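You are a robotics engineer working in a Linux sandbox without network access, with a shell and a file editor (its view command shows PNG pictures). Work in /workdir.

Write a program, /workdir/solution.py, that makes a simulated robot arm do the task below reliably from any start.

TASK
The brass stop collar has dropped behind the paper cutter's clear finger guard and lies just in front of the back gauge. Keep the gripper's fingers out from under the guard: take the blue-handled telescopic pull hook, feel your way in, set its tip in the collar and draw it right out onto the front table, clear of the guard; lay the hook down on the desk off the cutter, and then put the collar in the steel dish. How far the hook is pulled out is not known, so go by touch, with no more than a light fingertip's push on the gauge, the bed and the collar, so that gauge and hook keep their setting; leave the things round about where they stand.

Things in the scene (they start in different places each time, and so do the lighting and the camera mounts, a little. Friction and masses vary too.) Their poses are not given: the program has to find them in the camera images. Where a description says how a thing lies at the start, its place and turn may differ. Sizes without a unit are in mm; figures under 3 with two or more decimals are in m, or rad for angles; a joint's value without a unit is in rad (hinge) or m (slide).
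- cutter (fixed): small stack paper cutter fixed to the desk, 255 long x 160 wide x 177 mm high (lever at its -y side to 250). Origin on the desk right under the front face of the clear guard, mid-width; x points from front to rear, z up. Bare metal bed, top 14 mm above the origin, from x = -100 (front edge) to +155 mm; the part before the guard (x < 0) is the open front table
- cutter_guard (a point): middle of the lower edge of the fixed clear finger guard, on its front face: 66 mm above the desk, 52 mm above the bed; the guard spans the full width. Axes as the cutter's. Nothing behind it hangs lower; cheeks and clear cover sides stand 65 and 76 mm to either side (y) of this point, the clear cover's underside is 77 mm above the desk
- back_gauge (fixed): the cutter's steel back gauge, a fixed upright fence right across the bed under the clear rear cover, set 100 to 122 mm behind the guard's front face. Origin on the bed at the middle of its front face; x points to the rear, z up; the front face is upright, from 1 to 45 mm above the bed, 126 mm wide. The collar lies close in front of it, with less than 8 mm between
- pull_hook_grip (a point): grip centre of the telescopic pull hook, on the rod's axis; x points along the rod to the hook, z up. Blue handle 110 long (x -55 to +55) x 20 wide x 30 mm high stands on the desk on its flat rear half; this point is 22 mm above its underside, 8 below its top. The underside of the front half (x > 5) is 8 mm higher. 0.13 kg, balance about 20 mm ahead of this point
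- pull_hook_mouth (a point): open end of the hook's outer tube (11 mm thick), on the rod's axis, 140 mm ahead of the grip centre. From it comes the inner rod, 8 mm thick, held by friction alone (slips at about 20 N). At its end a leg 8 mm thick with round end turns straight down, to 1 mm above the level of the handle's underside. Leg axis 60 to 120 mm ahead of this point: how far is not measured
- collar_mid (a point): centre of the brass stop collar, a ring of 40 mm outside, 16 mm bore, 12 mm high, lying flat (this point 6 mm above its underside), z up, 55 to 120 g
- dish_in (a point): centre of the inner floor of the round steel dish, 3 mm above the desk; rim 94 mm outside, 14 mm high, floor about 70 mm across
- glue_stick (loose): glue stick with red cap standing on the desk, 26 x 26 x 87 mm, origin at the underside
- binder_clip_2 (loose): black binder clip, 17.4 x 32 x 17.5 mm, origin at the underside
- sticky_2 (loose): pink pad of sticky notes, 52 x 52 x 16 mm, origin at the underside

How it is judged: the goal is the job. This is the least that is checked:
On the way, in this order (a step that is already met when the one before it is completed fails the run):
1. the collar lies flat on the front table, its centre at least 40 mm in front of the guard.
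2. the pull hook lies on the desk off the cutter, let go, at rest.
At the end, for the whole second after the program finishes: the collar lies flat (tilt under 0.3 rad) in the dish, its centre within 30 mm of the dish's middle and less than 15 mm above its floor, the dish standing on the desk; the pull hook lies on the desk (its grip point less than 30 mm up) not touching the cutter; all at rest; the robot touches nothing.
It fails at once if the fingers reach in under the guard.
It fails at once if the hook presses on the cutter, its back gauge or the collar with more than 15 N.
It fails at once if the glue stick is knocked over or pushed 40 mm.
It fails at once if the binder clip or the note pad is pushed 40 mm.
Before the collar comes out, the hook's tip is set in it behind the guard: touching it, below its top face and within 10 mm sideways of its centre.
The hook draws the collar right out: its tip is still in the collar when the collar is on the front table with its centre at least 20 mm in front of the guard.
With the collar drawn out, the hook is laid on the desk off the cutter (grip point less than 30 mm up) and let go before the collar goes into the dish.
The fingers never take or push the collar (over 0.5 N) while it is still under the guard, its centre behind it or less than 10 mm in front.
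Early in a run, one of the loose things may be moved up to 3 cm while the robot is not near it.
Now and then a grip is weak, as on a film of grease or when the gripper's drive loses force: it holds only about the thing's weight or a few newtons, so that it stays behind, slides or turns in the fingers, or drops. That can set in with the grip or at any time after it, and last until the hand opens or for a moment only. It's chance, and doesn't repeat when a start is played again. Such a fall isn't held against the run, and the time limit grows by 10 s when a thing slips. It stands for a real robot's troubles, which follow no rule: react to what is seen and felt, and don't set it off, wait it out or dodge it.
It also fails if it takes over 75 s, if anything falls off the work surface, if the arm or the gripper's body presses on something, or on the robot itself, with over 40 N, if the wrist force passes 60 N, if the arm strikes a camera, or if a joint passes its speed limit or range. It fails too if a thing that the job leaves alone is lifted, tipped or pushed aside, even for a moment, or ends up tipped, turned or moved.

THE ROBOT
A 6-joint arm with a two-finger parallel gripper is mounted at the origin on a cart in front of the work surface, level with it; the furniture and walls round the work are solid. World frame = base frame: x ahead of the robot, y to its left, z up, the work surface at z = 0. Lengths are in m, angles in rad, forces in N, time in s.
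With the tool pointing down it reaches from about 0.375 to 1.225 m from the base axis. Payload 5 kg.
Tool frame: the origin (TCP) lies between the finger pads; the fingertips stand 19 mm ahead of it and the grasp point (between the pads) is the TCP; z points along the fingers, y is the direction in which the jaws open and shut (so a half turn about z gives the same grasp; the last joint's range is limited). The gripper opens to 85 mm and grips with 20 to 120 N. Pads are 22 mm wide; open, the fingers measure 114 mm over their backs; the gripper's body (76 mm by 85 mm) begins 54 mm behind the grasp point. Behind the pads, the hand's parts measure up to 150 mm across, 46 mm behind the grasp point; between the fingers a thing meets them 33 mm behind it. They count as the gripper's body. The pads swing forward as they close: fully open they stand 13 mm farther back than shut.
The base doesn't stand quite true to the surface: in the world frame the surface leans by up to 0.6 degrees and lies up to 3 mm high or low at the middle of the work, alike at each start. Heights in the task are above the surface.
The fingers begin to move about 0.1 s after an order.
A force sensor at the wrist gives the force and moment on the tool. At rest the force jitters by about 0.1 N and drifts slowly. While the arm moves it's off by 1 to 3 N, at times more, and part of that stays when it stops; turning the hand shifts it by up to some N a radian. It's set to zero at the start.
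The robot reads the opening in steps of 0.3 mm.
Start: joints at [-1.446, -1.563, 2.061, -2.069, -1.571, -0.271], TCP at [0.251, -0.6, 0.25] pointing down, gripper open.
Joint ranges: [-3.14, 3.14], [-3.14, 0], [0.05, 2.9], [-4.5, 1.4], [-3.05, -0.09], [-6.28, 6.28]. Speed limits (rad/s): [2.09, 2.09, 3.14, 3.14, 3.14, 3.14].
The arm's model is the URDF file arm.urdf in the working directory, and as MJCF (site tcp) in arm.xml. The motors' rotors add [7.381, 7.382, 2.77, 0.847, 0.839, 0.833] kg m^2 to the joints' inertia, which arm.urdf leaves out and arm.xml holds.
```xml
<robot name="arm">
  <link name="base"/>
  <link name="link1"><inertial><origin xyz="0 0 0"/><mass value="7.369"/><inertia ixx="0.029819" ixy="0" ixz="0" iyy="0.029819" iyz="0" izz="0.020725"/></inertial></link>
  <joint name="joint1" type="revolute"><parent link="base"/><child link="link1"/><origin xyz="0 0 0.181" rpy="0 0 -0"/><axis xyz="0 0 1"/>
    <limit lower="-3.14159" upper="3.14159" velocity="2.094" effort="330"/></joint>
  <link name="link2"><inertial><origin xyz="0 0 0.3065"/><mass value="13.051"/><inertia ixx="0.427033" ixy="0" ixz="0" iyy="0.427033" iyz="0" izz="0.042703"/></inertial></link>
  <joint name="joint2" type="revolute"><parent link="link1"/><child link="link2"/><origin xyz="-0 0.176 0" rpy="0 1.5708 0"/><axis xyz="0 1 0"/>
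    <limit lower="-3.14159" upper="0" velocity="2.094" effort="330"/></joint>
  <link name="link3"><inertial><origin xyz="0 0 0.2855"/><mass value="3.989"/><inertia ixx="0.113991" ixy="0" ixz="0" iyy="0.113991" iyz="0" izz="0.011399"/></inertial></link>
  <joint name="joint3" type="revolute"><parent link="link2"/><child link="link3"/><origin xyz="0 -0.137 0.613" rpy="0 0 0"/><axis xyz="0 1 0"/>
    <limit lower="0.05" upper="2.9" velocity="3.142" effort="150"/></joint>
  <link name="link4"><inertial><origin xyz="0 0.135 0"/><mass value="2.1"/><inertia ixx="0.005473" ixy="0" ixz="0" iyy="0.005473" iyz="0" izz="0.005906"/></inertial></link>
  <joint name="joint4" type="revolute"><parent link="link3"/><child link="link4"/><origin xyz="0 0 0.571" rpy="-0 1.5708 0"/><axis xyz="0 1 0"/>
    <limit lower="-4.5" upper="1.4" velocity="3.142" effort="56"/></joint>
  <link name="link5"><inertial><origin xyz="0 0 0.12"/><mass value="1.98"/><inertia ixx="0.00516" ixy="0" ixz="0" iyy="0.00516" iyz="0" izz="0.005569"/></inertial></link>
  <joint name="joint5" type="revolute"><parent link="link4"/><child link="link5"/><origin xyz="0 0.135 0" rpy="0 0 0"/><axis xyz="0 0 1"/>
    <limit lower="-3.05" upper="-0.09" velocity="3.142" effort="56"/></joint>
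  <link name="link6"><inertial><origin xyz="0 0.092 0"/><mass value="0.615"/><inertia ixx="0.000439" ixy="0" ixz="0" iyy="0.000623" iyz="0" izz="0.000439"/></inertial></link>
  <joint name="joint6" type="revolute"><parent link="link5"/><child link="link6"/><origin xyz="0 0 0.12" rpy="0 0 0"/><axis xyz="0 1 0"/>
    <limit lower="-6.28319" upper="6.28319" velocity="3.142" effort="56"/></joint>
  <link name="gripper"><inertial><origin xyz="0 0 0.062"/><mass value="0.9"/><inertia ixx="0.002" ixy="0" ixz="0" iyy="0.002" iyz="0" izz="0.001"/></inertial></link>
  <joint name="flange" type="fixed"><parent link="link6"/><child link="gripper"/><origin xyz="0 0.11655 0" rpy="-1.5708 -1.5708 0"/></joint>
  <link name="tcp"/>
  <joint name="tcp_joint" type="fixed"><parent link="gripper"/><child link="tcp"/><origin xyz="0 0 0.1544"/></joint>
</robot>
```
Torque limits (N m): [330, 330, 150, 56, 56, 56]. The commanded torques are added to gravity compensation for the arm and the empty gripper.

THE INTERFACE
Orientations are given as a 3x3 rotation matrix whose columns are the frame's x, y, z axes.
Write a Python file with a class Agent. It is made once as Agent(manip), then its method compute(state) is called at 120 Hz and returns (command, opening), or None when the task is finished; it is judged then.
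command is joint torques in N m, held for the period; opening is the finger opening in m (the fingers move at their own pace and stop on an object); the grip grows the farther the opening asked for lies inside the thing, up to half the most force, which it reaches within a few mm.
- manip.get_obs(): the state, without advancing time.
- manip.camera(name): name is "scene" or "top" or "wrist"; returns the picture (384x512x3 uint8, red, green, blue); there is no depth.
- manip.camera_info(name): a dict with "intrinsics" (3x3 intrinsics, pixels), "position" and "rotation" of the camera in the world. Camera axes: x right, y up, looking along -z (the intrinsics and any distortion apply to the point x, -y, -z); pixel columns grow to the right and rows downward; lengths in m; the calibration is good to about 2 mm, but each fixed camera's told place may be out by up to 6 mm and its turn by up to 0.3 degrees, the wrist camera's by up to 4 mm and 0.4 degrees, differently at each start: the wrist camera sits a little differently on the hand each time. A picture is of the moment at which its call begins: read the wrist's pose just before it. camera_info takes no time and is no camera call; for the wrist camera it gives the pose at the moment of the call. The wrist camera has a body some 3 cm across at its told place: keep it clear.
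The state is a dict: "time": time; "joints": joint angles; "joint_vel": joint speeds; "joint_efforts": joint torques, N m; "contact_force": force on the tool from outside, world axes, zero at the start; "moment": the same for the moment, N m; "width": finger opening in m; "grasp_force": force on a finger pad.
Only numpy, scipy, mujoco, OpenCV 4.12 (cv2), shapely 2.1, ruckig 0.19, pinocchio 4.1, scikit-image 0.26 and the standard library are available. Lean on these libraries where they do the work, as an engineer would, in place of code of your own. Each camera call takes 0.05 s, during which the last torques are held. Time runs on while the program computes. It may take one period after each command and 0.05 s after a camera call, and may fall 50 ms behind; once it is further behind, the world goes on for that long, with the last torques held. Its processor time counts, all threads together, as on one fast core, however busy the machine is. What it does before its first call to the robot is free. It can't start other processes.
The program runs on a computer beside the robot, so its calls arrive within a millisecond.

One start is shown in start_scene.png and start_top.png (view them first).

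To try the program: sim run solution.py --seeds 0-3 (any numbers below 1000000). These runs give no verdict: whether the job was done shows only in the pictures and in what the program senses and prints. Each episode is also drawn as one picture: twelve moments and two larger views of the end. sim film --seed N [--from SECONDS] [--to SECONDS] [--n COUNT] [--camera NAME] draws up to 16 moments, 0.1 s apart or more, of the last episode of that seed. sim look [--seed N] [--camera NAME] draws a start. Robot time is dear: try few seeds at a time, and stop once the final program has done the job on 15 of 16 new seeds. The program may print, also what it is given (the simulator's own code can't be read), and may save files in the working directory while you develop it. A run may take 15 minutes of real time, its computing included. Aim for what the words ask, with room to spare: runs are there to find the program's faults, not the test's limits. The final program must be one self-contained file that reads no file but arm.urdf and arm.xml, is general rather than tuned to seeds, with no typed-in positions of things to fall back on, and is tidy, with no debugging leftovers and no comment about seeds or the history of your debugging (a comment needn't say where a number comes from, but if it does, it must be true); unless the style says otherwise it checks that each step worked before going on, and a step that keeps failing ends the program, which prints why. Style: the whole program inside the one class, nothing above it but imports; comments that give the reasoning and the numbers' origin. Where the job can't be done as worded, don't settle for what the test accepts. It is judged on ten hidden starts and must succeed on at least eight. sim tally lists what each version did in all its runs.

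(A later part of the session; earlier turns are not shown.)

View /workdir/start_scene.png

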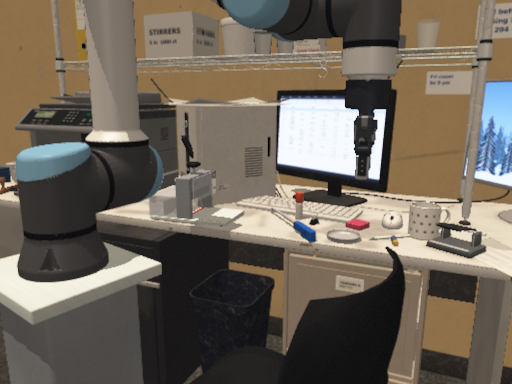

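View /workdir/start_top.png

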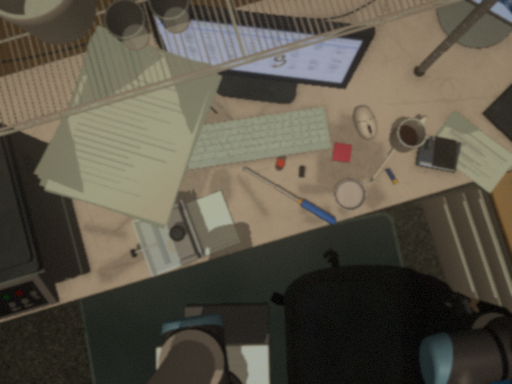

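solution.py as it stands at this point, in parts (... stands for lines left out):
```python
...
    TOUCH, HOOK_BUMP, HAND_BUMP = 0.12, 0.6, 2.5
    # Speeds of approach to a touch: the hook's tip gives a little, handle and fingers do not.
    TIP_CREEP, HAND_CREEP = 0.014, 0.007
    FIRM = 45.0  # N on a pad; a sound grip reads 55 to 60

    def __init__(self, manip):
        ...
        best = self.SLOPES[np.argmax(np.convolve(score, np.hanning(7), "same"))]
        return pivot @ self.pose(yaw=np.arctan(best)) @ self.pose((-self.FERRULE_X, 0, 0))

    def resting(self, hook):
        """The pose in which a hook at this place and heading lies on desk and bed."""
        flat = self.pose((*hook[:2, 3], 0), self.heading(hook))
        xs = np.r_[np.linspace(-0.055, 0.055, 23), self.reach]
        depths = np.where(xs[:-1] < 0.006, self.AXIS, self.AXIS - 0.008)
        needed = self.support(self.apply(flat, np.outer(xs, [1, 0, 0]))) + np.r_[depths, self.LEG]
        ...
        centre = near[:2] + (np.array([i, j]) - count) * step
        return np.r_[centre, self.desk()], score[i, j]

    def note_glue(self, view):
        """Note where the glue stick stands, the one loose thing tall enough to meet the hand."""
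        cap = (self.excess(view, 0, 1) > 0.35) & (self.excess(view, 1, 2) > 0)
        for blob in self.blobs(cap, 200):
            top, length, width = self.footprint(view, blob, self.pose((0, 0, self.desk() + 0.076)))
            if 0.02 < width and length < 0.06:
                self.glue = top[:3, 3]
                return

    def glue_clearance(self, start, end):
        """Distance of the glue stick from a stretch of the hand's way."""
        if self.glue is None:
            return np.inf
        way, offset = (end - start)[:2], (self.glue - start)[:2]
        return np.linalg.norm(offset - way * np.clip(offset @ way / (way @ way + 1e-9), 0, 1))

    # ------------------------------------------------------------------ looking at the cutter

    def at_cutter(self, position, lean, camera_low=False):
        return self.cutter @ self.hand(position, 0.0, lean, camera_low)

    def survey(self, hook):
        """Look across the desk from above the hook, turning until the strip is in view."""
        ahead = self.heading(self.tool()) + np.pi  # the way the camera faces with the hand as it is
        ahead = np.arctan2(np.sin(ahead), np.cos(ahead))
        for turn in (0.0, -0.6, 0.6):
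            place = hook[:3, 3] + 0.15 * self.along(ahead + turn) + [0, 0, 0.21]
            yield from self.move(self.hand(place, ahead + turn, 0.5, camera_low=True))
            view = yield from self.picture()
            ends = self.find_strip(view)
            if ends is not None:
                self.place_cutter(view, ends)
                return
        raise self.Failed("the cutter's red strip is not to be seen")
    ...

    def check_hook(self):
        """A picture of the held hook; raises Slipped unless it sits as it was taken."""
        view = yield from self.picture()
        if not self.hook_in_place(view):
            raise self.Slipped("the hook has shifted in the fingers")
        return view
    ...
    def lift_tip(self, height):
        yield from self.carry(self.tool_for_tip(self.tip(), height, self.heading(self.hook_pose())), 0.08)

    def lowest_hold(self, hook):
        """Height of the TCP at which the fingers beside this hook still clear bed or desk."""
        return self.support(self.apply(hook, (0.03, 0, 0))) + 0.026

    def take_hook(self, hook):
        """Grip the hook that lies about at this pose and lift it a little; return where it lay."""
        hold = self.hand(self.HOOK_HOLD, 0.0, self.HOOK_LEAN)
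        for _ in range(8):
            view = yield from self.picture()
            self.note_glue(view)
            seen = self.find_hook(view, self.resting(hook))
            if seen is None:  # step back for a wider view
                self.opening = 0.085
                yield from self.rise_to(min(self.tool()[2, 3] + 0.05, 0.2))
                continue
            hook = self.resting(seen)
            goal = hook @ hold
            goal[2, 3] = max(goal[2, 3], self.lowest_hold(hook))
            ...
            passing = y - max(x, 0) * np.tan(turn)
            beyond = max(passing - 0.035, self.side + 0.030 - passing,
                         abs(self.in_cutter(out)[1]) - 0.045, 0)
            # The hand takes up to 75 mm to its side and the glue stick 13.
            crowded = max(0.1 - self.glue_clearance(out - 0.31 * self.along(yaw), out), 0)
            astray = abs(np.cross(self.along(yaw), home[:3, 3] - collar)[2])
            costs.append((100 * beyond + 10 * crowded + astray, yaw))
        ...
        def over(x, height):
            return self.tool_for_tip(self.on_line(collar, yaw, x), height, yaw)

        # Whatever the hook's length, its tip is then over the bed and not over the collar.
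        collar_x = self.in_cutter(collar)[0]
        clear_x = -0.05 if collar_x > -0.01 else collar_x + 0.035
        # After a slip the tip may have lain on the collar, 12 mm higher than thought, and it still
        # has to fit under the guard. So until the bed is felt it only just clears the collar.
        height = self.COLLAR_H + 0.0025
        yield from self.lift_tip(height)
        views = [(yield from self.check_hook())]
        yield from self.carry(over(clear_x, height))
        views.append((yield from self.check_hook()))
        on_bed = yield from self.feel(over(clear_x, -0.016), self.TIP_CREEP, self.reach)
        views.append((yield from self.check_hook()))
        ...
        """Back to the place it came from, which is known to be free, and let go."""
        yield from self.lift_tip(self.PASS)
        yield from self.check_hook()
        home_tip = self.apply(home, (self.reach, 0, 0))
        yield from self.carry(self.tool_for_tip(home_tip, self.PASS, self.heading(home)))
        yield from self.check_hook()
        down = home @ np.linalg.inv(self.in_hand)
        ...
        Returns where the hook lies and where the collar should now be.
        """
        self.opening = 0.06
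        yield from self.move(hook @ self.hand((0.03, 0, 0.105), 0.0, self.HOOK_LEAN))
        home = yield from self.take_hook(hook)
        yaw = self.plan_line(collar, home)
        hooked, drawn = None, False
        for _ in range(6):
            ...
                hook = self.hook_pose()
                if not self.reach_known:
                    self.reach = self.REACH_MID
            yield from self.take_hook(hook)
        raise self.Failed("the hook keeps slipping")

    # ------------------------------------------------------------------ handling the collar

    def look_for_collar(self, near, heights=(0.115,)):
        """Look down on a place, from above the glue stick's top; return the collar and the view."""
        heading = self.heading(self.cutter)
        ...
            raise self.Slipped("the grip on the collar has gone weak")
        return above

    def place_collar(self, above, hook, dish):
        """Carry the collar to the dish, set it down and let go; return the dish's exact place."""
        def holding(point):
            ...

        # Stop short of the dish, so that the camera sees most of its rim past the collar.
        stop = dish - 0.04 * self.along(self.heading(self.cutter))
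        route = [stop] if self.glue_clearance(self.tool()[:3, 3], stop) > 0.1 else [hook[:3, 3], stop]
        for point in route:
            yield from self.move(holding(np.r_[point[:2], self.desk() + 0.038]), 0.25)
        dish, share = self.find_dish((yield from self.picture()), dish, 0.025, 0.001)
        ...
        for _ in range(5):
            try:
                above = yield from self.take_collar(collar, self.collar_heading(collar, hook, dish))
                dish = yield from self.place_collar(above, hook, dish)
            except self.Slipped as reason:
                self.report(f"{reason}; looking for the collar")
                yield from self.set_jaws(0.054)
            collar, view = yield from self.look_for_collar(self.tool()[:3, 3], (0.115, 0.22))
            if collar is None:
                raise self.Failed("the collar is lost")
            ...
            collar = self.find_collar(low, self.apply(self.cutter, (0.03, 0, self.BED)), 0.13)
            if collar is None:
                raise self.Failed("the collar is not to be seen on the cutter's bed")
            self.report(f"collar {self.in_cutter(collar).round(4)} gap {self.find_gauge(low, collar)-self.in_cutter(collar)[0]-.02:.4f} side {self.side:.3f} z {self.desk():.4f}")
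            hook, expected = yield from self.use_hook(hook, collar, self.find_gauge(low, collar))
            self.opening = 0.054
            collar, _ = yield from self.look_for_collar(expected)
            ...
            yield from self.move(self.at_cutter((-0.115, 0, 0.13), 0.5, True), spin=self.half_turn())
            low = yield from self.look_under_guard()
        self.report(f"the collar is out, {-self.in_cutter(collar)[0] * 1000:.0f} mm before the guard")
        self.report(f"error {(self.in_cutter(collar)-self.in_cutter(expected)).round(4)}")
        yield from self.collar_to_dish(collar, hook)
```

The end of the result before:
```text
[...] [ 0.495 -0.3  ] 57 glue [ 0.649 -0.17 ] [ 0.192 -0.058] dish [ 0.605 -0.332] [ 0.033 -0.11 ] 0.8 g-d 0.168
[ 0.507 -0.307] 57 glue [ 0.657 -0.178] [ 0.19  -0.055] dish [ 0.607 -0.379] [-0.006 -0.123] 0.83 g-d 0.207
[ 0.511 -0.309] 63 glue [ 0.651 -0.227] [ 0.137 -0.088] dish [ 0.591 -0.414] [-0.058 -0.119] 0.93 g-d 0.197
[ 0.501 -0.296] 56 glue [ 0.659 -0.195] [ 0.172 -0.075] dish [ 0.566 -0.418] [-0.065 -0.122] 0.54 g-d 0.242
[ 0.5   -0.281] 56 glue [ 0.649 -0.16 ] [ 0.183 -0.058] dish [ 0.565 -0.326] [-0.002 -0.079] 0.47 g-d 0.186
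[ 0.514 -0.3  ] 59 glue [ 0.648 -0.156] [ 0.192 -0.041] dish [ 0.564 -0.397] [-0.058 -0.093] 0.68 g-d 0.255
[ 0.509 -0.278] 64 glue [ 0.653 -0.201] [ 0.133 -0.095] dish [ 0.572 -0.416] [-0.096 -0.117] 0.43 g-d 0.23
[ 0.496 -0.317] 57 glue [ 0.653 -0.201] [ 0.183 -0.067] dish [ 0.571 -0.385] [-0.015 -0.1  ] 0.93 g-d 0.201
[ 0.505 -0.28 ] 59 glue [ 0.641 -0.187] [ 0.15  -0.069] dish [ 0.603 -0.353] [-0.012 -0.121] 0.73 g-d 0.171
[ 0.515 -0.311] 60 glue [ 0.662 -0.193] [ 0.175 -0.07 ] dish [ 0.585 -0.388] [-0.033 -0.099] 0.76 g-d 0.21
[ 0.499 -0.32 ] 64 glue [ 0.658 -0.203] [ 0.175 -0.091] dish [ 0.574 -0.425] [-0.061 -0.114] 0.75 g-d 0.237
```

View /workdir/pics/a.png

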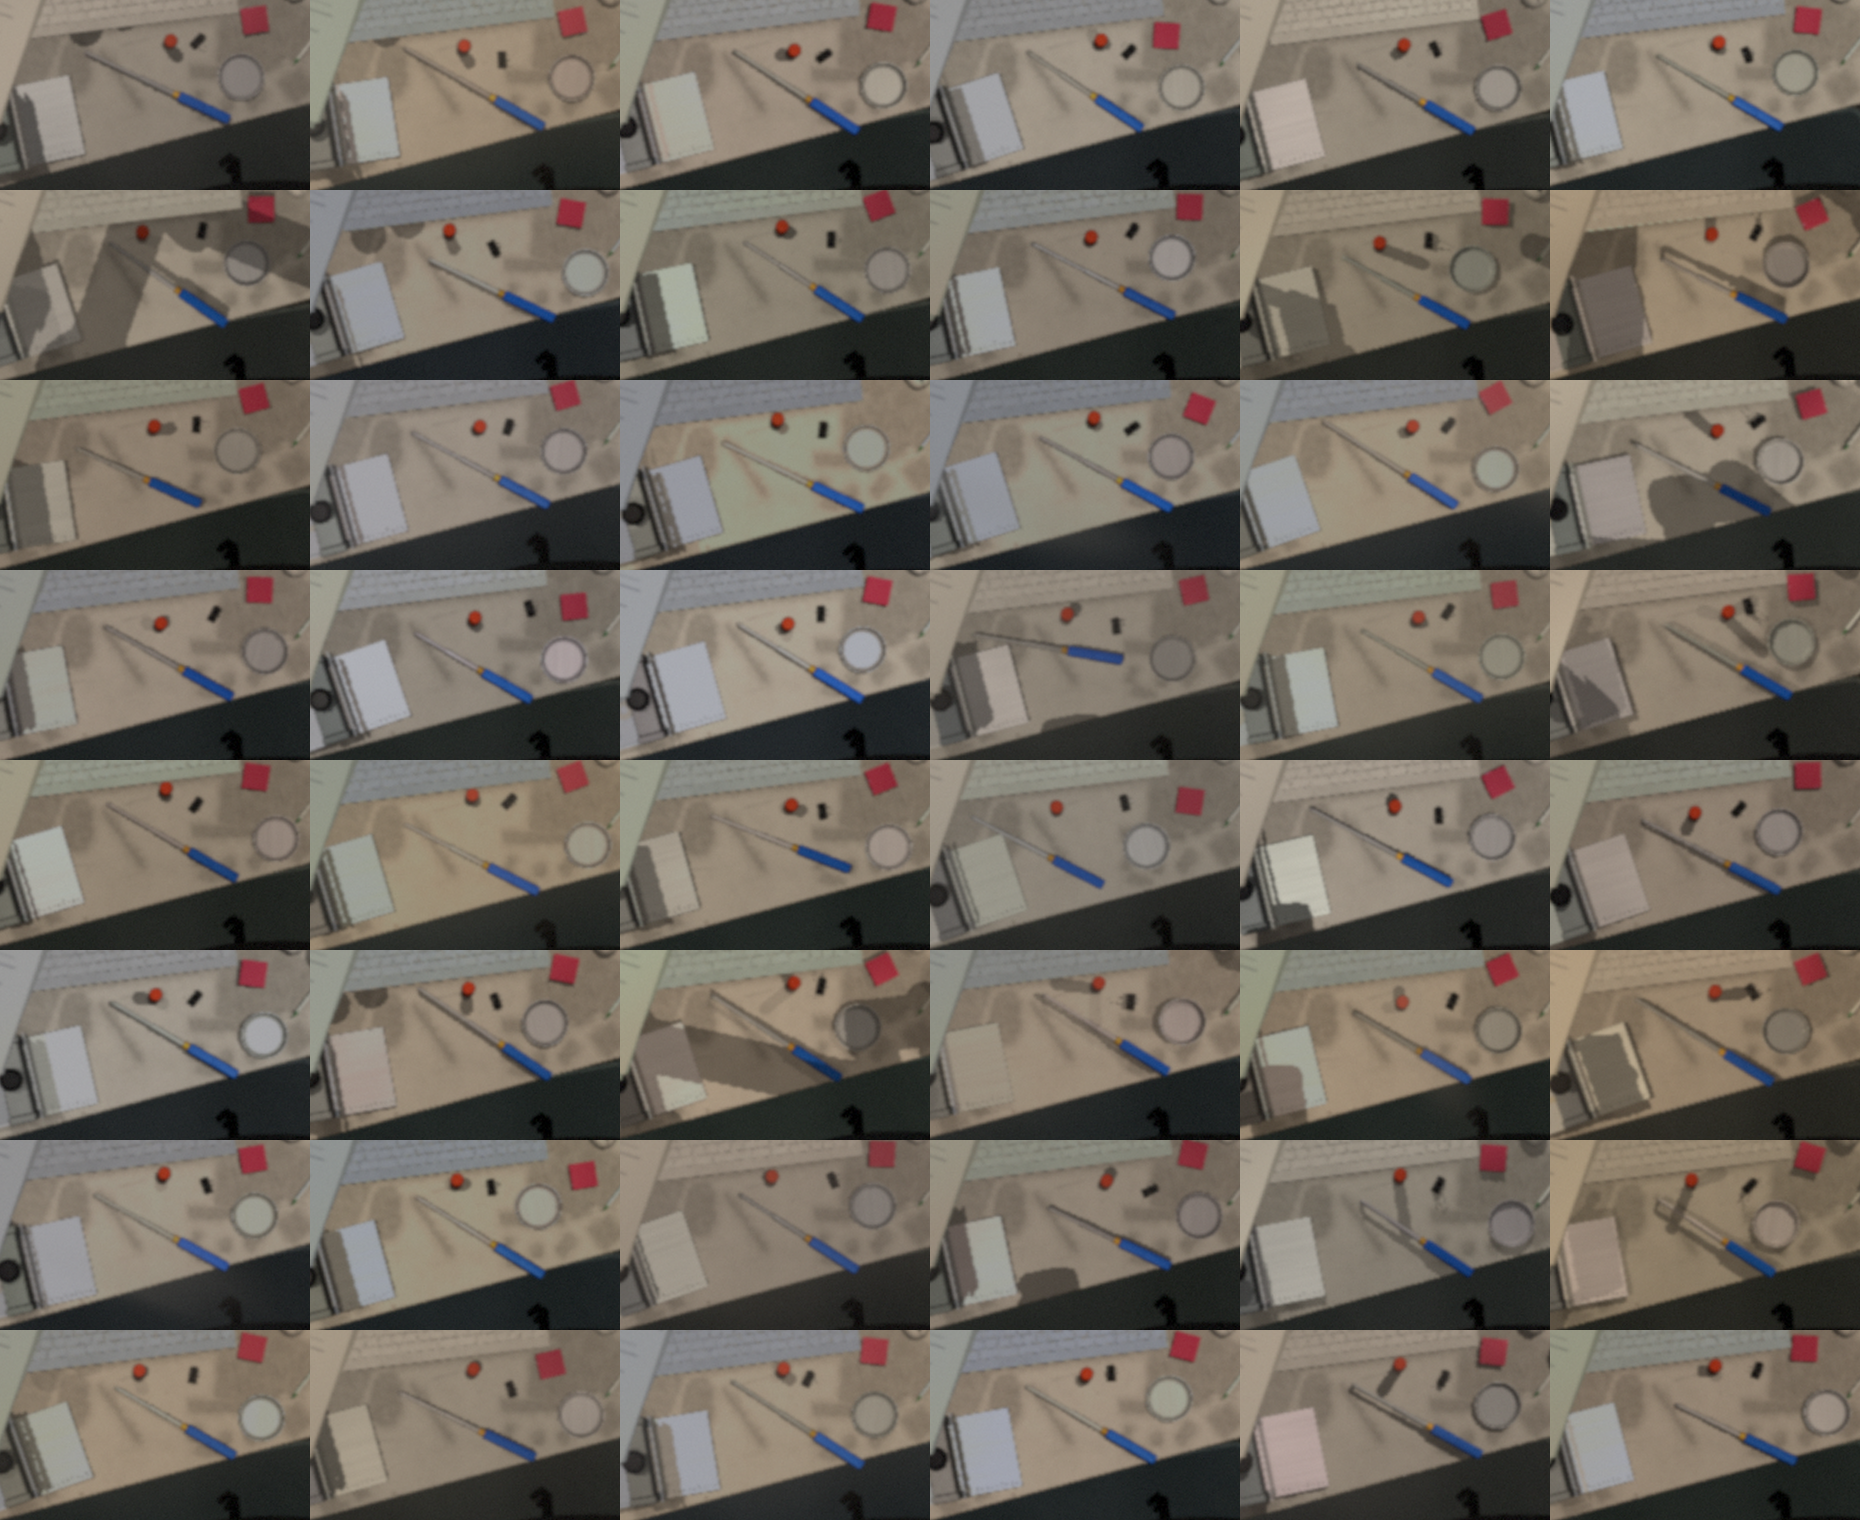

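```bash
cd /workdir; python - <<'E'
s=open('solution.py').read()
def rep(a,b):
    global s
    assert s.count(a)==1,(a,s.count(a)); s=s.replace(a,b)
def between(a,b,new):
    global s
    i=s.index(a); j=s.index(b,i) if b else len(s); s=s[:i]+new+s[j:]
between("    def note_glue","    # ------------------------------------------------------------------ looking at the cutter",'''    def note_glue(self, view):
        """Note where the glue stick stands, the one loose thing tall enough to meet the hand."""
        cap = (self.excess(view, 0, 1) > 0.3) & (self.excess(view, 1, 2) > 0)
        for blob in self.blobs(cap, 200):
            middle, length, width = self.footprint(view, blob, self.pose((0, 0, self.desk() + 0.076)))
            whole = blob.min() > 0 and (blob.max(axis=0) + 1 < cap.shape[::-1]).all()
            if width > 0.015 and length < 0.06 and (whole or self.glue is None):
                self.glue = middle[:3, 3]
                return

    def glue_clearance(self, start, end):
        """Distance of the glue stick's axis from a stretch of the hand's way."""
        if self.glue is None:
            return np.inf
        way, offset = (end - start)[:2], (self.glue - start)[:2]
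        return np.linalg.norm(offset - way * np.clip(offset @ way / (way @ way + 1e-9), 0, 1))

    def way_past_glue(self, start, end):
        """Points to pass on the way to end, with the least detour that spares the glue stick."""
        # The ends of the way are given, so no more room can be asked for than they have.
        wanted = min(self.GLUE_ROOM, self.glue_clearance(start, start), self.glue_clearance(end, end))
        if self.glue_clearance(start, end) >= wanted:
            return [end]
        across = np.cross(end - start, [0, 0, 1])
        across *= np.copysign(1 / np.linalg.norm(across), across @ (start - self.glue))
        for distance in np.arange(wanted, wanted + 0.05, 0.003):
            via = self.glue + distance * across
            if min(self.glue_clearance(start, via), self.glue_clearance(via, end)) > wanted - 0.003:
                break
        return [via, end]

''')
rep('''    FIRM = 45.0''','''    # The hand reaches up to 75 mm to its side, the glue stick is 13 mm in radius.
    GLUE_ROOM = 0.095
    FIRM = 45.0''')
rep('''            # The hand takes up to 75 mm to its side and the glue stick 13.
            crowded = max(0.1 - self''','''            crowded = max(self.GLUE_ROOM - self''')
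rep('''        route = [stop] if self.glue_clearance(self.tool()[:3, 3], stop) > 0.1 else [hook[:3, 3], stop]
        for point in route:''','''        for point in self.way_past_glue(self.tool()[:3, 3], stop):''')
rep("def place_collar(self, above, hook, dish)","def place_collar(self, above, dish)")
rep("self.place_collar(above, hook, dish)","self.place_collar(above, dish)")
# resting only for a hook that has been dropped
rep('''    def take_hook(self, hook):
        """Grip the hook that lies about at this pose and lift it a little; return where it lay."""
''','''    def take_hook(self, hook, on_desk):
        """Grip the hook that lies about at this pose and lift it a little; return where it lay."""
''')
rep("self.find_hook(view, self.resting(hook))","self.find_hook(view, self.resting(hook, on_desk))")
rep("hook = self.resting(seen)","hook = self.resting(seen, on_desk)")
rep('''    def resting(self, hook):
        """The pose in which a hook at this place and heading lies on desk and bed."""
        flat = self.pose((*hook[:2, 3], 0), self.heading(hook))
''','''    def resting(self, hook, on_desk=False):
        """The pose in which a hook at this place and heading lies on desk and bed."""
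        flat = self.pose((*hook[:2, 3], self.desk() + self.AXIS), self.heading(hook))
        if on_desk:
            return flat
''')
rep("home = yield from self.take_hook(hook)","home = yield from self.take_hook(hook, on_desk=True)")
rep("            yield from self.take_hook(hook)\n","            yield from self.take_hook(hook, on_desk=False)\n")
rep("self.hand((0.03, 0, 0.105), 0.0","self.hand((0.05, 0, 0.11), 0.0")
rep('''    def lowest_hold(''','''    def back_off(self, hook, height):
        """Tool pose with the hook drawn back along itself until it can swing in front of the cheeks."""
        tip, yaw = self.apply(hook, (self.reach, 0, 0)), self.heading(hook)
        if self.in_cutter(tip)[0] > self.SWING_X:
            tip = self.on_line(tip, yaw, self.SWING_X)
        return self.tool_for_tip(tip, height, yaw)

    def lowest_hold(''')
rep("    DRAWN_X = ","    SWING_X = -0.05   # a tip thought to be here is over the front table whatever the hook's length\n    DRAWN_X = ")
rep('''        # Whatever the hook's length, its tip is then over the bed and not over the collar.
        collar_x = self.in_cutter(collar)[0]
        clear_x = -0.05 if collar_x > -0.01 else collar_x + 0.035
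''','''        # The bed is felt on the front table, or behind a collar that is already part way out.
        collar_x = self.in_cutter(collar)[0]
        clear_x = self.SWING_X if collar_x > self.SWING_X + 0.04 else collar_x + 0.035
''')
rep('''        views = [(yield from self.check_hook())]
''','''        views = [(yield from self.check_hook())]
        yield from self.carry(self.back_off(self.hook_pose(), height))
''')
rep('''        home_tip = self.apply(home, (self.reach, 0, 0))
''','''        yield from self.carry(self.back_off(home, self.PASS))
        home_tip = self.apply(home, (self.reach, 0, 0))
''')
rep("heights=(0.115,)","heights=(0.12,)"); rep("(0.115, 0.22)","(0.12, 0.22)")
rep('''            view = yield from self.picture()
            collar = self.find_collar(view, np.r_[near''','''            view = yield from self.picture()
            self.note_glue(view)
            collar = self.find_collar(view, np.r_[near''')
between('            self.report(f"collar {self.in_cutter','            hook, expected =','')
between('        self.report(f"error {','        yield from self.collar_to_dish','')
open('solution.py','w').write(s)
E
cat solution.py; awk 'length>108' solution.py
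```

```text
from collections import deque

import cv2
import numpy as np
import pinocchio as pin
import ruckig
from scipy.interpolate import CubicSpline
from scipy.optimize import least_squares
from scipy.spatial.transform import Rotation


class Agent:
    """Draws the stop collar out of the paper cutter with the pull hook and puts it in the dish.

    The job is one generator, job(), advanced once per control period. Poses are 4x4 matrices,
    lengths are in m. The hook's frame is its grip point, the cutter's lies on the desk under the
    guard, both as the task describes them.
    """

    class Failed(Exception):
        """A step keeps failing; the text says which."""

    class Slipped(Exception):
        """The thing in the hand is no longer held as it was taken."""

    # Arm, from the task.
    PERIOD = 1 / 120
    ROTORS = np.array([7.381, 7.382, 2.77, 0.847, 0.839, 0.833])
    JOINT_SPEEDS = np.array([2.09, 2.09, 3.14, 3.14, 3.14, 3.14])
    TORQUES = np.array([330, 330, 150, 56, 56, 56])
    # Servo bandwidths in rad/s: stiff to track, soft (about 1 N/mm) while the jaws close, because
    # the pads swing forward and would press the thing onto its support.
    STIFF, SOFT = 30.0, 8.0

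    # Things, from the task.
    BED = 0.014                     # bed above the desk
    TABLE, HALF_BED = 0.100, 0.080  # depth of the front table, half the bed's width
    COLLAR_R, COLLAR_H = 0.020, 0.012
    AXIS = 0.022                    # rod axis above the handle's underside
    LEG, LEG_R = 0.021, 0.004       # tip below the rod axis, radius of leg and inner rod
    MOUTH, TUBE_R = 0.140, 0.0055
    REACH_MID, REACH_SPREAD = 0.230, 0.030  # grip point to leg: 140 + (60 to 120) mm
    DISH_R, DISH_H = 0.047, 0.014
    # Landmarks, measured in wrist pictures: the red cutting strip in the bed and the brass
    # ferrule at the front of the handle.
    STRIP_X, STRIP_LENGTH = 0.042, 0.128
    FERRULE_X = 0.062
    SLOPES = np.arange(-0.22, 0.22, 0.001)  # directions in which the rod is sought

    # The hand leans back while it holds the hook. That keeps camera and wrist away from the
    # cutter's head and lets the camera see the rod.
    HOOK_LEAN = 0.5
    # TCP in the hook's frame. The pads press a few mm behind the balance point (20 mm), so a
    # weak grip lets the tip sink into the bore rather than rise out of it, and their lowest
    # corner stays 6 mm above the desk.
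    HOOK_HOLD = (0.012, 0.0, 0.006)
    # The handle is carried 21 mm up, just clear of bed, dish and clip, and the tip is raised and
    # lowered by pitching. A handle that slips so falls only a little way, guided by the fingers.
    CARRY = 0.021
    # Tip above the bed: between the collar's top (12 mm) and the 25 mm at which the rod meets the
    # guard when passing over; deep in the bore but off the bed when drawing.
    PASS, DRAW = 0.018, 0.003
    SWING_X = -0.05   # a tip thought to be here is over the front table whatever the hook's length
    DRAWN_X = -0.063  # collar's centre when out: 23 mm past the mark, 17 mm of table to spare
    # With this lean the camera stays clear of the cutter's head while the collar is picked. The
    # pads' lowest corner is then 22 mm below the TCP and 4 mm behind it, and the collar's centre
    # is put near that corner.
    COLLAR_LEAN = 0.35
    COLLAR_HOLD = (-0.002, 0.0, 0.022)
    # Contact is felt in the wrist moment (N m), whose noise is about 0.015, since the force is off
    # by newtons in motion. The tip has a lever of 0.25 m or more, so a touch is 0.5 N at most.
    TOUCH, HOOK_BUMP, HAND_BUMP = 0.12, 0.6, 2.5
    # Speeds of approach to a touch: the hook's tip gives a little, handle and fingers do not.
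    TIP_CREEP, HAND_CREEP = 0.014, 0.007
    # The hand reaches up to 75 mm to its side, the glue stick is 13 mm in radius.
    GLUE_ROOM = 0.095
    FIRM = 45.0  # N on a pad; a sound grip reads 55 to 60

    def __init__(self, manip):
        self.manip = manip
        self.model = pin.buildModelFromUrdf("arm.urdf")
        self.model.armature[:] = self.ROTORS
        self.data = self.model.createData()
        self.tcp = self.model.getFrameId("tcp")
        self.state = None
        self.q_ref, self.v_ref, self.a_ref = None, np.zeros(6), np.zeros(6)
        self.integral = np.zeros(6)
        self.bandwidth = self.STIFF
        self.coast = False
        self.opening = 0.085
        self.moments = deque(maxlen=10)
        self.tare = np.zeros(3)
        self.mount = np.zeros(6)      # wrist camera's shift and turn against its told pose
        self.cutter = np.eye(4)
        self.side = -0.065            # y up to which the way out of the cutter is free
        self.reach = self.REACH_MID   # the hook's grip point to its leg
        self.reach_known = False
        self.load = None              # (width, least pad force) that the hand should feel
        self.in_hand = None           # the held hook in the tool frame
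        self.ferrule_pixel = None     # where its ferrule belongs in the wrist picture
        self.glue = None
        self.steps = self.job()

    # ------------------------------------------------------------------ control

    def compute(self, state):
        self.state = state
        if self.q_ref is None:
            self.q_ref = np.array(state["joints"])
        self.moments.append(self.outside_moment())
        try:
            next(self.steps)
        except StopIteration:
            return None
        except self.Failed as reason:
            self.report(f"giving up: {reason}")
            return None
        return self.torques(), self.opening

    def torques(self):
        """Computed torque with PID feedback; the robot adds gravity compensation itself."""
        q, v, w = self.state["joints"], self.state["joint_vel"], self.bandwidth
        error = self.q_ref - q
        if w == self.STIFF:
            self.integral += 0.2 * w ** 3 * error * self.PERIOD
        accel = self.a_ref + self.integral
        if not self.coast:  # torques held through a camera call must carry no feedback noise
            accel = accel + w * w * error + 1.7 * w * (self.v_ref - v)
        tau = pin.rnea(self.model, self.data, q, self.v_ref, accel).copy()
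        tau -= pin.computeGeneralizedGravity(self.model, self.data, q)
        return np.clip(tau, -0.8 * self.TORQUES, 0.8 * self.TORQUES)

    def outside_moment(self):
        """The wrist moment less the weight and inertia of the last link and the hand."""
        q = self.state["joints"]
        pin.rnea(self.model, self.data, q, self.v_ref, self.a_ref)
        own = self.data.f[6].angular.copy()
        pin.forwardKinematics(self.model, self.data, q)
        return self.state["moment"] + self.data.oMi[6].rotation @ own

    def report(self, text):
        print(f"{self.state['time']:5.1f} s  {text}")

    # ------------------------------------------------------------------ geometry

    @staticmethod
    def pose(position=(0, 0, 0), yaw=0.0, pitch=0.0, roll=0.0):
        """A pose whose x axis heads along yaw and rises by pitch."""
        T = np.eye(4)
        T[:3, :3] = Rotation.from_euler("ZYX", [yaw, -pitch, roll]).as_matrix()
        T[:3, 3] = position
        return T

    def hand(self, position, heading, lean, camera_low=False):
        """Tool pose with the fingers pointing down and, by lean, forward along heading."""
        return self.pose(position, heading, lean, np.pi) @ self.pose(yaw=np.pi * camera_low)

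    @staticmethod
    def apply(T, points):
        return np.asarray(points, float) @ T[:3, :3].T + T[:3, 3]

    @staticmethod
    def heading(T):
        return np.arctan2(T[1, 0], T[0, 0])

    @staticmethod
    def along(yaw):
        return np.array([np.cos(yaw), np.sin(yaw), 0.0])

    def raised(self, T, height):
        return self.pose((0, 0, height)) @ T

    def in_cutter(self, points):
        return self.apply(np.linalg.inv(self.cutter), points)

    def desk(self):
        return self.cutter[2, 3]

    def support(self, points):
        """Height of what lies under the points, the cutter's bed or the desk."""
        p = self.in_cutter(points)
        on_bed = (p[..., 0] > -self.TABLE) & (abs(p[..., 1]) < self.HALF_BED)
        return self.desk() + self.BED * on_bed

    def tool(self, q=None):
        pin.framesForwardKinematics(self.model, self.data, self.state["joints"] if q is None else q)
        return self.data.oMf[self.tcp].homogeneous.copy()

    def joints_for(self, T, q):
        """Newton inverse kinematics from the nearby configuration q."""
        for _ in range(20):
            now = self.tool(q)
            error = np.r_[T[:3, 3] - now[:3, 3], pin.log3(T[:3, :3] @ now[:3, :3].T)]
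            if abs(error).max() < 1e-7:
                break
            J = pin.computeFrameJacobian(self.model, self.data, q, self.tcp, pin.LOCAL_WORLD_ALIGNED)
            q = q + np.linalg.solve(J, error)
        margin = np.minimum(q - self.model.lowerPositionLimit, self.model.upperPositionLimit - q)
        if abs(error).max() > 1e-5 or margin.min() < 0.03:
            raise self.Failed(f"the hand cannot reach {T[:3, 3].round(3)}")
        return q

    # ------------------------------------------------------------------ motion

    def wait(self, seconds):
        end = self.state["time"] + seconds
        while self.state["time"] < end:
            yield

    def halt(self):
        self.q_ref = np.array(self.state["joints"])
        self.v_ref, self.a_ref = np.zeros(6), np.zeros(6)

    def plan_move(self, goal, speed, accel, lever, spin):
        """A straight move as a joint path over u = 0..1, its timing, and the u'' to brake with."""
        start = self.tool(self.q_ref)
        shift = goal[:3, 3] - start[:3, 3]
        turn = pin.log3((goal @ self.pose(yaw=-spin))[:3, :3] @ start[:3, :3].T)
        knots, joints = np.linspace(0, 1, 9), [self.q_ref]
        for u in knots[1:]:
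            T = np.eye(4)
            T[:3, :3] = pin.exp3(u * turn) @ start[:3, :3] @ pin.exp3(np.array([0, 0, u * spin]))
            T[:3, 3] = start[:3, 3] + u * shift
            joints.append(self.joints_for(T, joints[-1]))
        path = CubicSpline(knots, joints)
        length = max(np.linalg.norm(shift), lever * np.linalg.norm(turn), 1e-4)
        # Joints use at most 70 % of their speed limit and take at least 0.3 s to get there.
        rate = 0.7 / max((abs(path(knots, 1)) / self.JOINT_SPEEDS).max(), 1e-4)
        ramp = min(accel / length, rate / 0.3)
        request, timing = ruckig.InputParameter(1), ruckig.Trajectory(1)
        request.current_position, request.target_position = [0.0], [1.0]
        request.max_velocity = [min(speed / length, rate)]
        request.max_acceleration, request.max_jerk = [ramp], [10 * ramp]
        ruckig.Ruckig(1).calculate(request, timing)
        return path, timing, min(3.0 / length, rate / 0.15)

    def travel(self, goal, speed, accel, limit, lever=0.1, spin=0.0, watch=False):
        """Straight move; stops and returns True when the wrist moment changes by more than limit.

        Speed and accel also bound a point at the distance lever from the TCP. Spin is the part of
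        the turn made about the tool's own axis. A load that is lost stops the move and raises
        Slipped; with watch, so does a hook that is seen to have shifted.
        """
        path, timing, braking = self.plan_move(goal, speed, accel, lever, spin)

        def follow(u, du, ddu):
            self.q_ref, self.v_ref = path(u), path(u, 1) * du
            self.a_ref = path(u, 1) * ddu + path(u, 2) * du * du

        began = looked = self.state["time"]
        in_place = True
        while True:
            now = self.state["time"]
            (u,), (du,), (ddu,) = timing.at_time(min(now - began, timing.duration))
            follow(u, du, ddu)
            met = np.linalg.norm(np.mean(list(self.moments)[-3:], axis=0) - self.tare) > limit
            lost = self.load is not None and not self.holds(*self.load)
            if met or lost or not in_place:
                break
            if now - began >= timing.duration:
                return False
            if watch and now - looked > 0.4 and abs(ddu) < 1e-9:  # held torques suit steady motion
                looked = now
                in_place = self.hook_in_place((yield from self.picture(settle=0)))
            else:
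                yield
        while du > braking * self.PERIOD:
            follow(u, du, -braking)
            yield
            u, du = u + (du - braking * self.PERIOD / 2) * self.PERIOD, du - braking * self.PERIOD
        self.halt()
        if lost:
            raise self.Slipped("the grip has failed")
        if not in_place:
            raise self.Slipped("the hook has shifted in the fingers")
        return True

    def move(self, goal, speed=0.5, spin=0.0):
        """Move through free space without the hook."""
        if (yield from self.travel(goal, speed, 1.5, self.HAND_BUMP, spin=spin)):
            raise self.Failed("the hand met something on its way")

    def rise_to(self, height):
        """Straight up to this height of the TCP above the desk, away from any contact."""
        start = self.tool(self.q_ref)
        rise = self.desk() + height - start[2, 3]
        if rise > 0.001:
            yield from self.travel(self.raised(start, rise), 0.2, 1.0, np.inf)
        yield from self.take_tare()

    def take_tare(self):
        yield from self.wait(0.1)
        self.tare = np.mean(self.moments, axis=0)

    def feel(self, goal, speed, lever=0.1, limit=TOUCH):
        """Creep to goal; on a touch ease off 0.7 mm and return the tool's pose at the touch."""
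        yield from self.take_tare()
        start = self.tool(self.q_ref)
        if not (yield from self.travel(goal, speed, 0.2, limit, lever)):
            return None
        touch = self.tool()
        shift, turn = start[:3, 3] - touch[:3, 3], pin.log3(start[:3, :3] @ touch[:3, :3].T)
        share = 0.0007 / max(np.linalg.norm(shift), lever * np.linalg.norm(turn), 0.0007)
        eased = touch.copy()
        eased[:3, :3] = pin.exp3(share * turn) @ touch[:3, :3]
        eased[:3, 3] += share * shift
        yield from self.travel(eased, 0.05, 1.0, np.inf, lever)
        return touch

    def set_jaws(self, opening):
        """Order an opening and wait until the fingers have come to rest."""
        self.load, self.opening = None, opening
        yield from self.wait(0.15)  # they start 0.1 s after the order
        for _ in range(30):
            width = self.state["width"]
            yield from self.wait(0.05)
            if abs(self.state["width"] - width) < 0.0005:
                break

    def grip(self, width):
        """Close gently, at 40 mm/s; True if the jaws then hold a thing of this width firmly."""
        self.bandwidth = self.SOFT
        self.opening = self.state["width"]
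        while self.opening > width - 0.008:
            self.opening -= 0.04 * self.PERIOD
            yield
        yield from self.set_jaws(0.0)
        self.halt()
< truncated lines 329-836 >
...e cheeks and
        the glue stick allow.
        """
        x, y, _ = self.in_cutter(collar)
        costs = []
        for turn in np.arange(-0.3, 0.3, 0.005):
            yaw = self.heading(self.cutter) + turn
            out = self.on_line(collar, yaw, self.DRAWN_X)
            # The collar is to pass the cheeks with 10 mm and end on the table with 15 mm to spare.
            passing = y - max(x, 0) * np.tan(turn)
            beyond = max(passing - 0.035, self.side + 0.030 - passing,
                         abs(self.in_cutter(out)[1]) - 0.045, 0)
            crowded = max(self.GLUE_ROOM - self.glue_clearance(out - 0.31 * self.along(yaw), out), 0)
            astray = abs(np.cross(self.along(yaw), home[:3, 3] - collar)[2])
            costs.append((100 * beyond + 10 * crowded + astray, yaw))
        return min(costs)[1]

    def on_line(self, collar, yaw, x):
        """The point of the hook's line that has this x in the cutter's frame."""
        run = (x - self.in_cutter(collar)[0]) / np.cos(yaw - self.heading(self.cutter))
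        return collar + run * self.along(yaw)

    def feel_bed_and_gauge(self, collar, gauge, yaw):
        """Touch the bed to learn the tip's height, then the gauge to learn the hook's length."""
        def over(x, height):
            return self.tool_for_tip(self.on_line(collar, yaw, x), height, yaw)

        # The bed is felt on the front table, or behind a collar that is already part way out.
        collar_x = self.in_cutter(collar)[0]
        clear_x = self.SWING_X if collar_x > self.SWING_X + 0.04 else collar_x + 0.035
        # After a slip the tip may have lain on the collar, 12 mm higher than thought, and it still
        # has to fit under the guard. So until the bed is felt it only just clears the collar.
        height = self.COLLAR_H + 0.0025
        yield from self.lift_tip(height)
        views = [(yield from self.check_hook())]
        yield from self.carry(self.back_off(self.hook_pose(), height))
        yield from self.carry(over(clear_x, height))
        views.append((yield from self.check_hook()))
        on_bed = yield from self.feel(over(clear_x, -0.016), self.TIP_CREEP, self.reach)
        views.append((yield from self.check_hook()))
        if on_bed is None:
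            raise self.Slipped("the hook gave way on the bed")
        yield from self.true_up_hook(views)
        self.level_hook(on_bed)

        # Go in above the collar, and creep from where the longest hook is 10 mm off the gauge.
        margin = 0.010 + (0 if self.reach_known else self.REACH_SPREAD)
        yield from self.carry(over(clear_x, self.PASS), 0.08)
        yield from self.carry(over(gauge - self.LEG_R - margin, self.PASS), 0.06)
        yield from self.check_hook()
        at_gauge = yield from self.feel(over(gauge - self.LEG_R + margin, self.PASS), self.TIP_CREEP)
        yield from self.check_hook()
        if at_gauge is None:
            raise self.Slipped("the hook gave way on the gauge")
        short = gauge - self.LEG_R - self.in_cutter(self.tip(at_gauge))[0]
        self.reach += short / np.cos(yaw - self.heading(self.cutter))
        self.level_hook(on_bed)
        self.report(f"gauge felt: the hook is pulled out {(self.reach - self.MOUTH) * 1000:.0f} mm")

    def set_tip_in_collar(self, collar, yaw):
        """Lower the tip into the bore; True once it has gone down to the bed there."""
        # The leg has 4 mm of play in the bore. If it lands on the ring, try a little to each side.
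        for dx, dy in ((0, 0), (-1, 0), (1, 0), (0, 1), (0, -1)):
            spot = self.apply(self.pose(collar, yaw), (0.005 * dx, 0.005 * dy, 0))
            yield from self.carry(self.tool_for_tip(spot, self.PASS - 0.002, yaw), 0.08)
            down = yield from self.feel(self.tool_for_tip(spot, -0.006, yaw), self.TIP_CREEP,
                                        self.reach, 2 * self.TOUCH)
            yield from self.check_hook()
            height = None if down is None else self.tip(down)[2] - self.desk() - self.BED
            if height is None or height > self.COLLAR_H + 0.003:
                raise self.Slipped("the hook's tip is not at the height it should be")
            if height < 0.005:
                self.level_hook(down)
                self.reach_known = True
                return True
            self.report(f"the tip landed on the collar, {height * 1000:.0f} mm above the bed")
            yield from self.lift_tip(self.PASS - 0.002)
        return False

    def draw_out(self, collar, yaw, height):
        """Pull back along the line until a collar, which trails the leg by its play, is out."""
        yield from self.lift_tip(height)
        end = self.on_line(collar, yaw, self.DRAWN_X - 0.004)
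        yield from self.carry(self.tool_for_tip(end, height, yaw), 0.06)
        yield from self.check_hook()
        # Free the leg from the bore's wall, or it would tip the collar on its way up.
        yield from self.carry(self.tool_for_tip(end + 0.003 * self.along(yaw), height, yaw), 0.05)

    def lay_hook_down(self, home):
        """Back to the place it came from, which is known to be free, and let go."""
        yield from self.lift_tip(self.PASS)
        yield from self.check_hook()
        yield from self.carry(self.back_off(home, self.PASS))
        home_tip = self.apply(home, (self.reach, 0, 0))
        yield from self.carry(self.tool_for_tip(home_tip, self.PASS, self.heading(home)))
        yield from self.check_hook()
        down = home @ np.linalg.inv(self.in_hand)
        yield from self.carry(self.raised(down, 0.005), 0.08)
        yield from self.feel(self.raised(down, -0.004), self.HAND_CREEP)
        yield from self.set_jaws(0.034)
        yield from self.rise_to(0.08)

    def use_hook(self, hook, collar, gauge):
        """Take the hook, draw the collar out and lay the hook down, resuming after a slip.

        Returns where the hook lies and where the collar should now be.
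        """
        self.opening = 0.06
        yield from self.move(hook @ self.hand((0.05, 0, 0.11), 0.0, self.HOOK_LEAN))
        home = yield from self.take_hook(hook, on_desk=True)
        yaw = self.plan_line(collar, home)
        hooked, drawn = None, False
        for _ in range(6):
            try:
                if hooked is None:
                    yield from self.feel_bed_and_gauge(collar, gauge, yaw)
                    hooked = yield from self.set_tip_in_collar(collar, yaw)
                if not drawn:
                    yield from self.draw_out(collar, yaw, self.DRAW if hooked else self.COLLAR_H + 0.0025)
                    drawn = True
                yield from self.lay_hook_down(home)
                hook = self.find_hook((yield from self.picture()), home)
                if hook is not None and np.linalg.norm(hook[:2] - home[:2]) < 0.1:
                    return hook, self.on_line(collar, yaw, self.DRAWN_X)
                self.report("the hook does not lie as it was put; taking it again")
                hook = home
            except self.Slipped as reason:
                self.report(f"{reason}; taking the hook again")
                yield from self.put_hook_down_here()
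                hook = self.hook_pose()
                if not self.reach_known:
                    self.reach = self.REACH_MID
            yield from self.take_hook(hook, on_desk=False)
        raise self.Failed("the hook keeps slipping")

    # ------------------------------------------------------------------ handling the collar

    def look_for_collar(self, near, heights=(0.12,)):
        """Look down on a place, from above the glue stick's top; return the collar and the view."""
        heading = self.heading(self.cutter)
        for height in heights:
            yield from self.rise_to(height)
            place = np.r_[near[:2], self.desk() + height] - 0.03 * self.along(heading)
            yield from self.move(self.hand(place, heading, self.COLLAR_LEAN))
            view = yield from self.picture()
            self.note_glue(view)
            collar = self.find_collar(view, np.r_[near[:2], self.support(near)], 0.4)
            if collar is not None:  # again, now at the height of what it lies on
                return self.find_collar(view, np.r_[collar[:2], self.support(collar)], 0.04), view
        return None, view

    def collar_heading(self, collar, hook, dish):
        """The hand's heading that gives the fingers room; square to the cutter where it can be."""
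        square = self.heading(self.cutter)
        if self.support(collar) > self.desk():
            return square
        xs = np.arange(-0.055, self.reach, 0.005)
        sides = np.where(xs < 0.055, 0.010, self.TUBE_R)
        edge = np.linspace(-1, 1, 41)
        low_things = np.vstack(
            [self.apply(hook, np.c_[xs, side * sides, 0 * xs]) for side in (-1, 1)]
            + [[dish + 0.043 * self.along(np.pi * k) for k in edge]]
            + [self.apply(self.cutter, np.c_[0 * edge - self.TABLE, self.HALF_BED * edge, 0 * edge])])
        rooms = []
        for turn in np.arange(-1.5, 1.51, 0.1):
            frame = self.pose(collar, square + turn)
            # An open finger covers 22 mm by 15 mm, its middle 34 mm to the side of the TCP.
            p = abs(self.apply(np.linalg.inv(frame), low_things))
            room = np.maximum(p[:, 0] - 0.011, abs(p[:, 1] - 0.034) - 0.0075).min()
            wide = self.glue_clearance(*self.apply(frame, [[-0.015, -0.05, 0], [-0.015, 0.05, 0]]))
            rooms.append((min(room, wide - 0.045, 0.005) - 0.001 * abs(turn), square + turn))
        return max(rooms)[1]

    def take_collar(self, collar, heading):
        """Grip the collar and lift it over the hook's height; return the TCP's height above it."""
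        grasp = self.pose(collar, heading) @ self.hand(self.COLLAR_HOLD, 0.0, self.COLLAR_LEAN)
        self.opening = 0.054
        yield from self.move(self.raised(grasp, self.tool()[2, 3] - grasp[2, 3]))
        if not (yield from self.travel(self.raised(grasp, 0.015), 0.2, 1.0, self.HAND_BUMP)):
            # Open this far, the pads stand about 4 mm back, so they touch down below the grasp.
            if not (yield from self.travel(grasp, 0.03, 0.5, self.HOOK_BUMP)):
                yield from self.feel(self.raised(grasp, -0.009), self.HAND_CREEP)
        yield from self.rise_to(self.tool()[2, 3] - self.desk() + 0.0035)  # room to swing forward
        if not (yield from self.grip(2 * self.COLLAR_R)):
            raise self.Slipped("the collar is not held firmly")
        gripped = self.tool()
        above = gripped[2, 3] - collar[2]
        self.load = (2 * self.COLLAR_R, 0.0)
        yield from self.rise_to(0.038 + above)  # the hook's handle is 30 mm high
        if not self.holds(2 * self.COLLAR_R, self.FIRM):  # better set back here than lost on the way
            yield from self.travel(gripped, 0.03, 0.5, self.HOOK_BUMP)
            raise self.Slipped("the grip on the collar has gone weak")
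        return above

    def place_collar(self, above, dish):
        """Carry the collar to the dish, set it down and let go; return the dish's exact place."""
        def holding(point):
            return self.pose(point, self.heading(self.cutter)) @ self.hand(
                (*self.COLLAR_HOLD[:2], above), 0.0, self.COLLAR_LEAN)

        # Stop short of the dish, so that the camera sees most of its rim past the collar.
        stop = dish - 0.04 * self.along(self.heading(self.cutter))
        for point in self.way_past_glue(self.tool()[:3, 3], stop):
            yield from self.move(holding(np.r_[point[:2], self.desk() + 0.038]), 0.25)
        dish, share = self.find_dish((yield from self.picture()), dish, 0.025, 0.001)
        if share < 0.2:
            raise self.Failed("the dish is not where the top camera saw it")
        over = holding(dish + [0, 0, 0.003])
        yield from self.move(self.raised(over, 0.03), 0.2)
        if not (yield from self.travel(self.raised(over, 0.005), 0.04, 0.5, self.HOOK_BUMP)):
            yield from self.feel(self.raised(over, -0.008), self.HAND_CREEP)
        yield from self.set_jaws(0.05)
        return dish

    def collar_to_dish(self, collar, hook):
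        """Put the collar in the dish, going after it again until it is seen to lie there."""
        dish, share = self.find_dish((yield from self.picture("top")), hook[:3, 3], 0.35, 0.0025)
        if share < 0.3:
            raise self.Failed("the dish is not to be seen in the top picture")
        for _ in range(5):
            try:
                above = yield from self.take_collar(collar, self.collar_heading(collar, hook, dish))
                dish = yield from self.place_collar(above, dish)
            except self.Slipped as reason:
                self.report(f"{reason}; looking for the collar")
                yield from self.set_jaws(0.054)
            collar, view = yield from self.look_for_collar(self.tool()[:3, 3], (0.12, 0.22))
            if collar is None:
                raise self.Failed("the collar is lost")
            # On the 70 mm floor the collar lies flat up to 15 mm from the middle.
            if np.linalg.norm((collar - dish)[:2]) < 0.04:
                dish, _ = self.find_dish(view, dish, 0.025, 0.001)
                off = np.linalg.norm((collar - dish)[:2])
                if off < 0.014:
                    self.report(f"done: the collar lies {off * 1000:.0f} mm from the dish's middle")
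                    return
        raise self.Failed("the collar keeps slipping")

    # ------------------------------------------------------------------ the job

    def job(self):
        hook = self.find_handle((yield from self.picture("top")))
        self.tare = np.mean(self.moments, axis=0)
        yield from self.survey(hook)
        low = yield from self.measure_cutter()
        for tries_left in (2, 1, 0):
            collar = self.find_collar(low, self.apply(self.cutter, (0.03, 0, self.BED)), 0.13)
            if collar is None:
                raise self.Failed("the collar is not to be seen on the cutter's bed")
            hook, expected = yield from self.use_hook(hook, collar, self.find_gauge(low, collar))
            self.opening = 0.054
            collar, _ = yield from self.look_for_collar(expected)
            if collar is not None and self.in_cutter(collar)[0] < -0.045:
                break
            if not tries_left:
                raise self.Failed("the collar does not come out")
            self.report("the collar has not come right out; looking under the guard again")
            self.opening = 0.085
            yield from self.move(self.at_cutter((-0.115, 0, 0.13), 0.5, True), spin=self.half_turn())
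            low = yield from self.look_under_guard()
        self.report(f"the collar is out, {-self.in_cutter(collar)[0] * 1000:.0f} mm before the guard")
        yield from self.collar_to_dish(collar, hook)
            self.report(f"poor grip: {self.state['width'] * 1000:.0f} mm, {self.state['grasp_force']:.0f} N")
```

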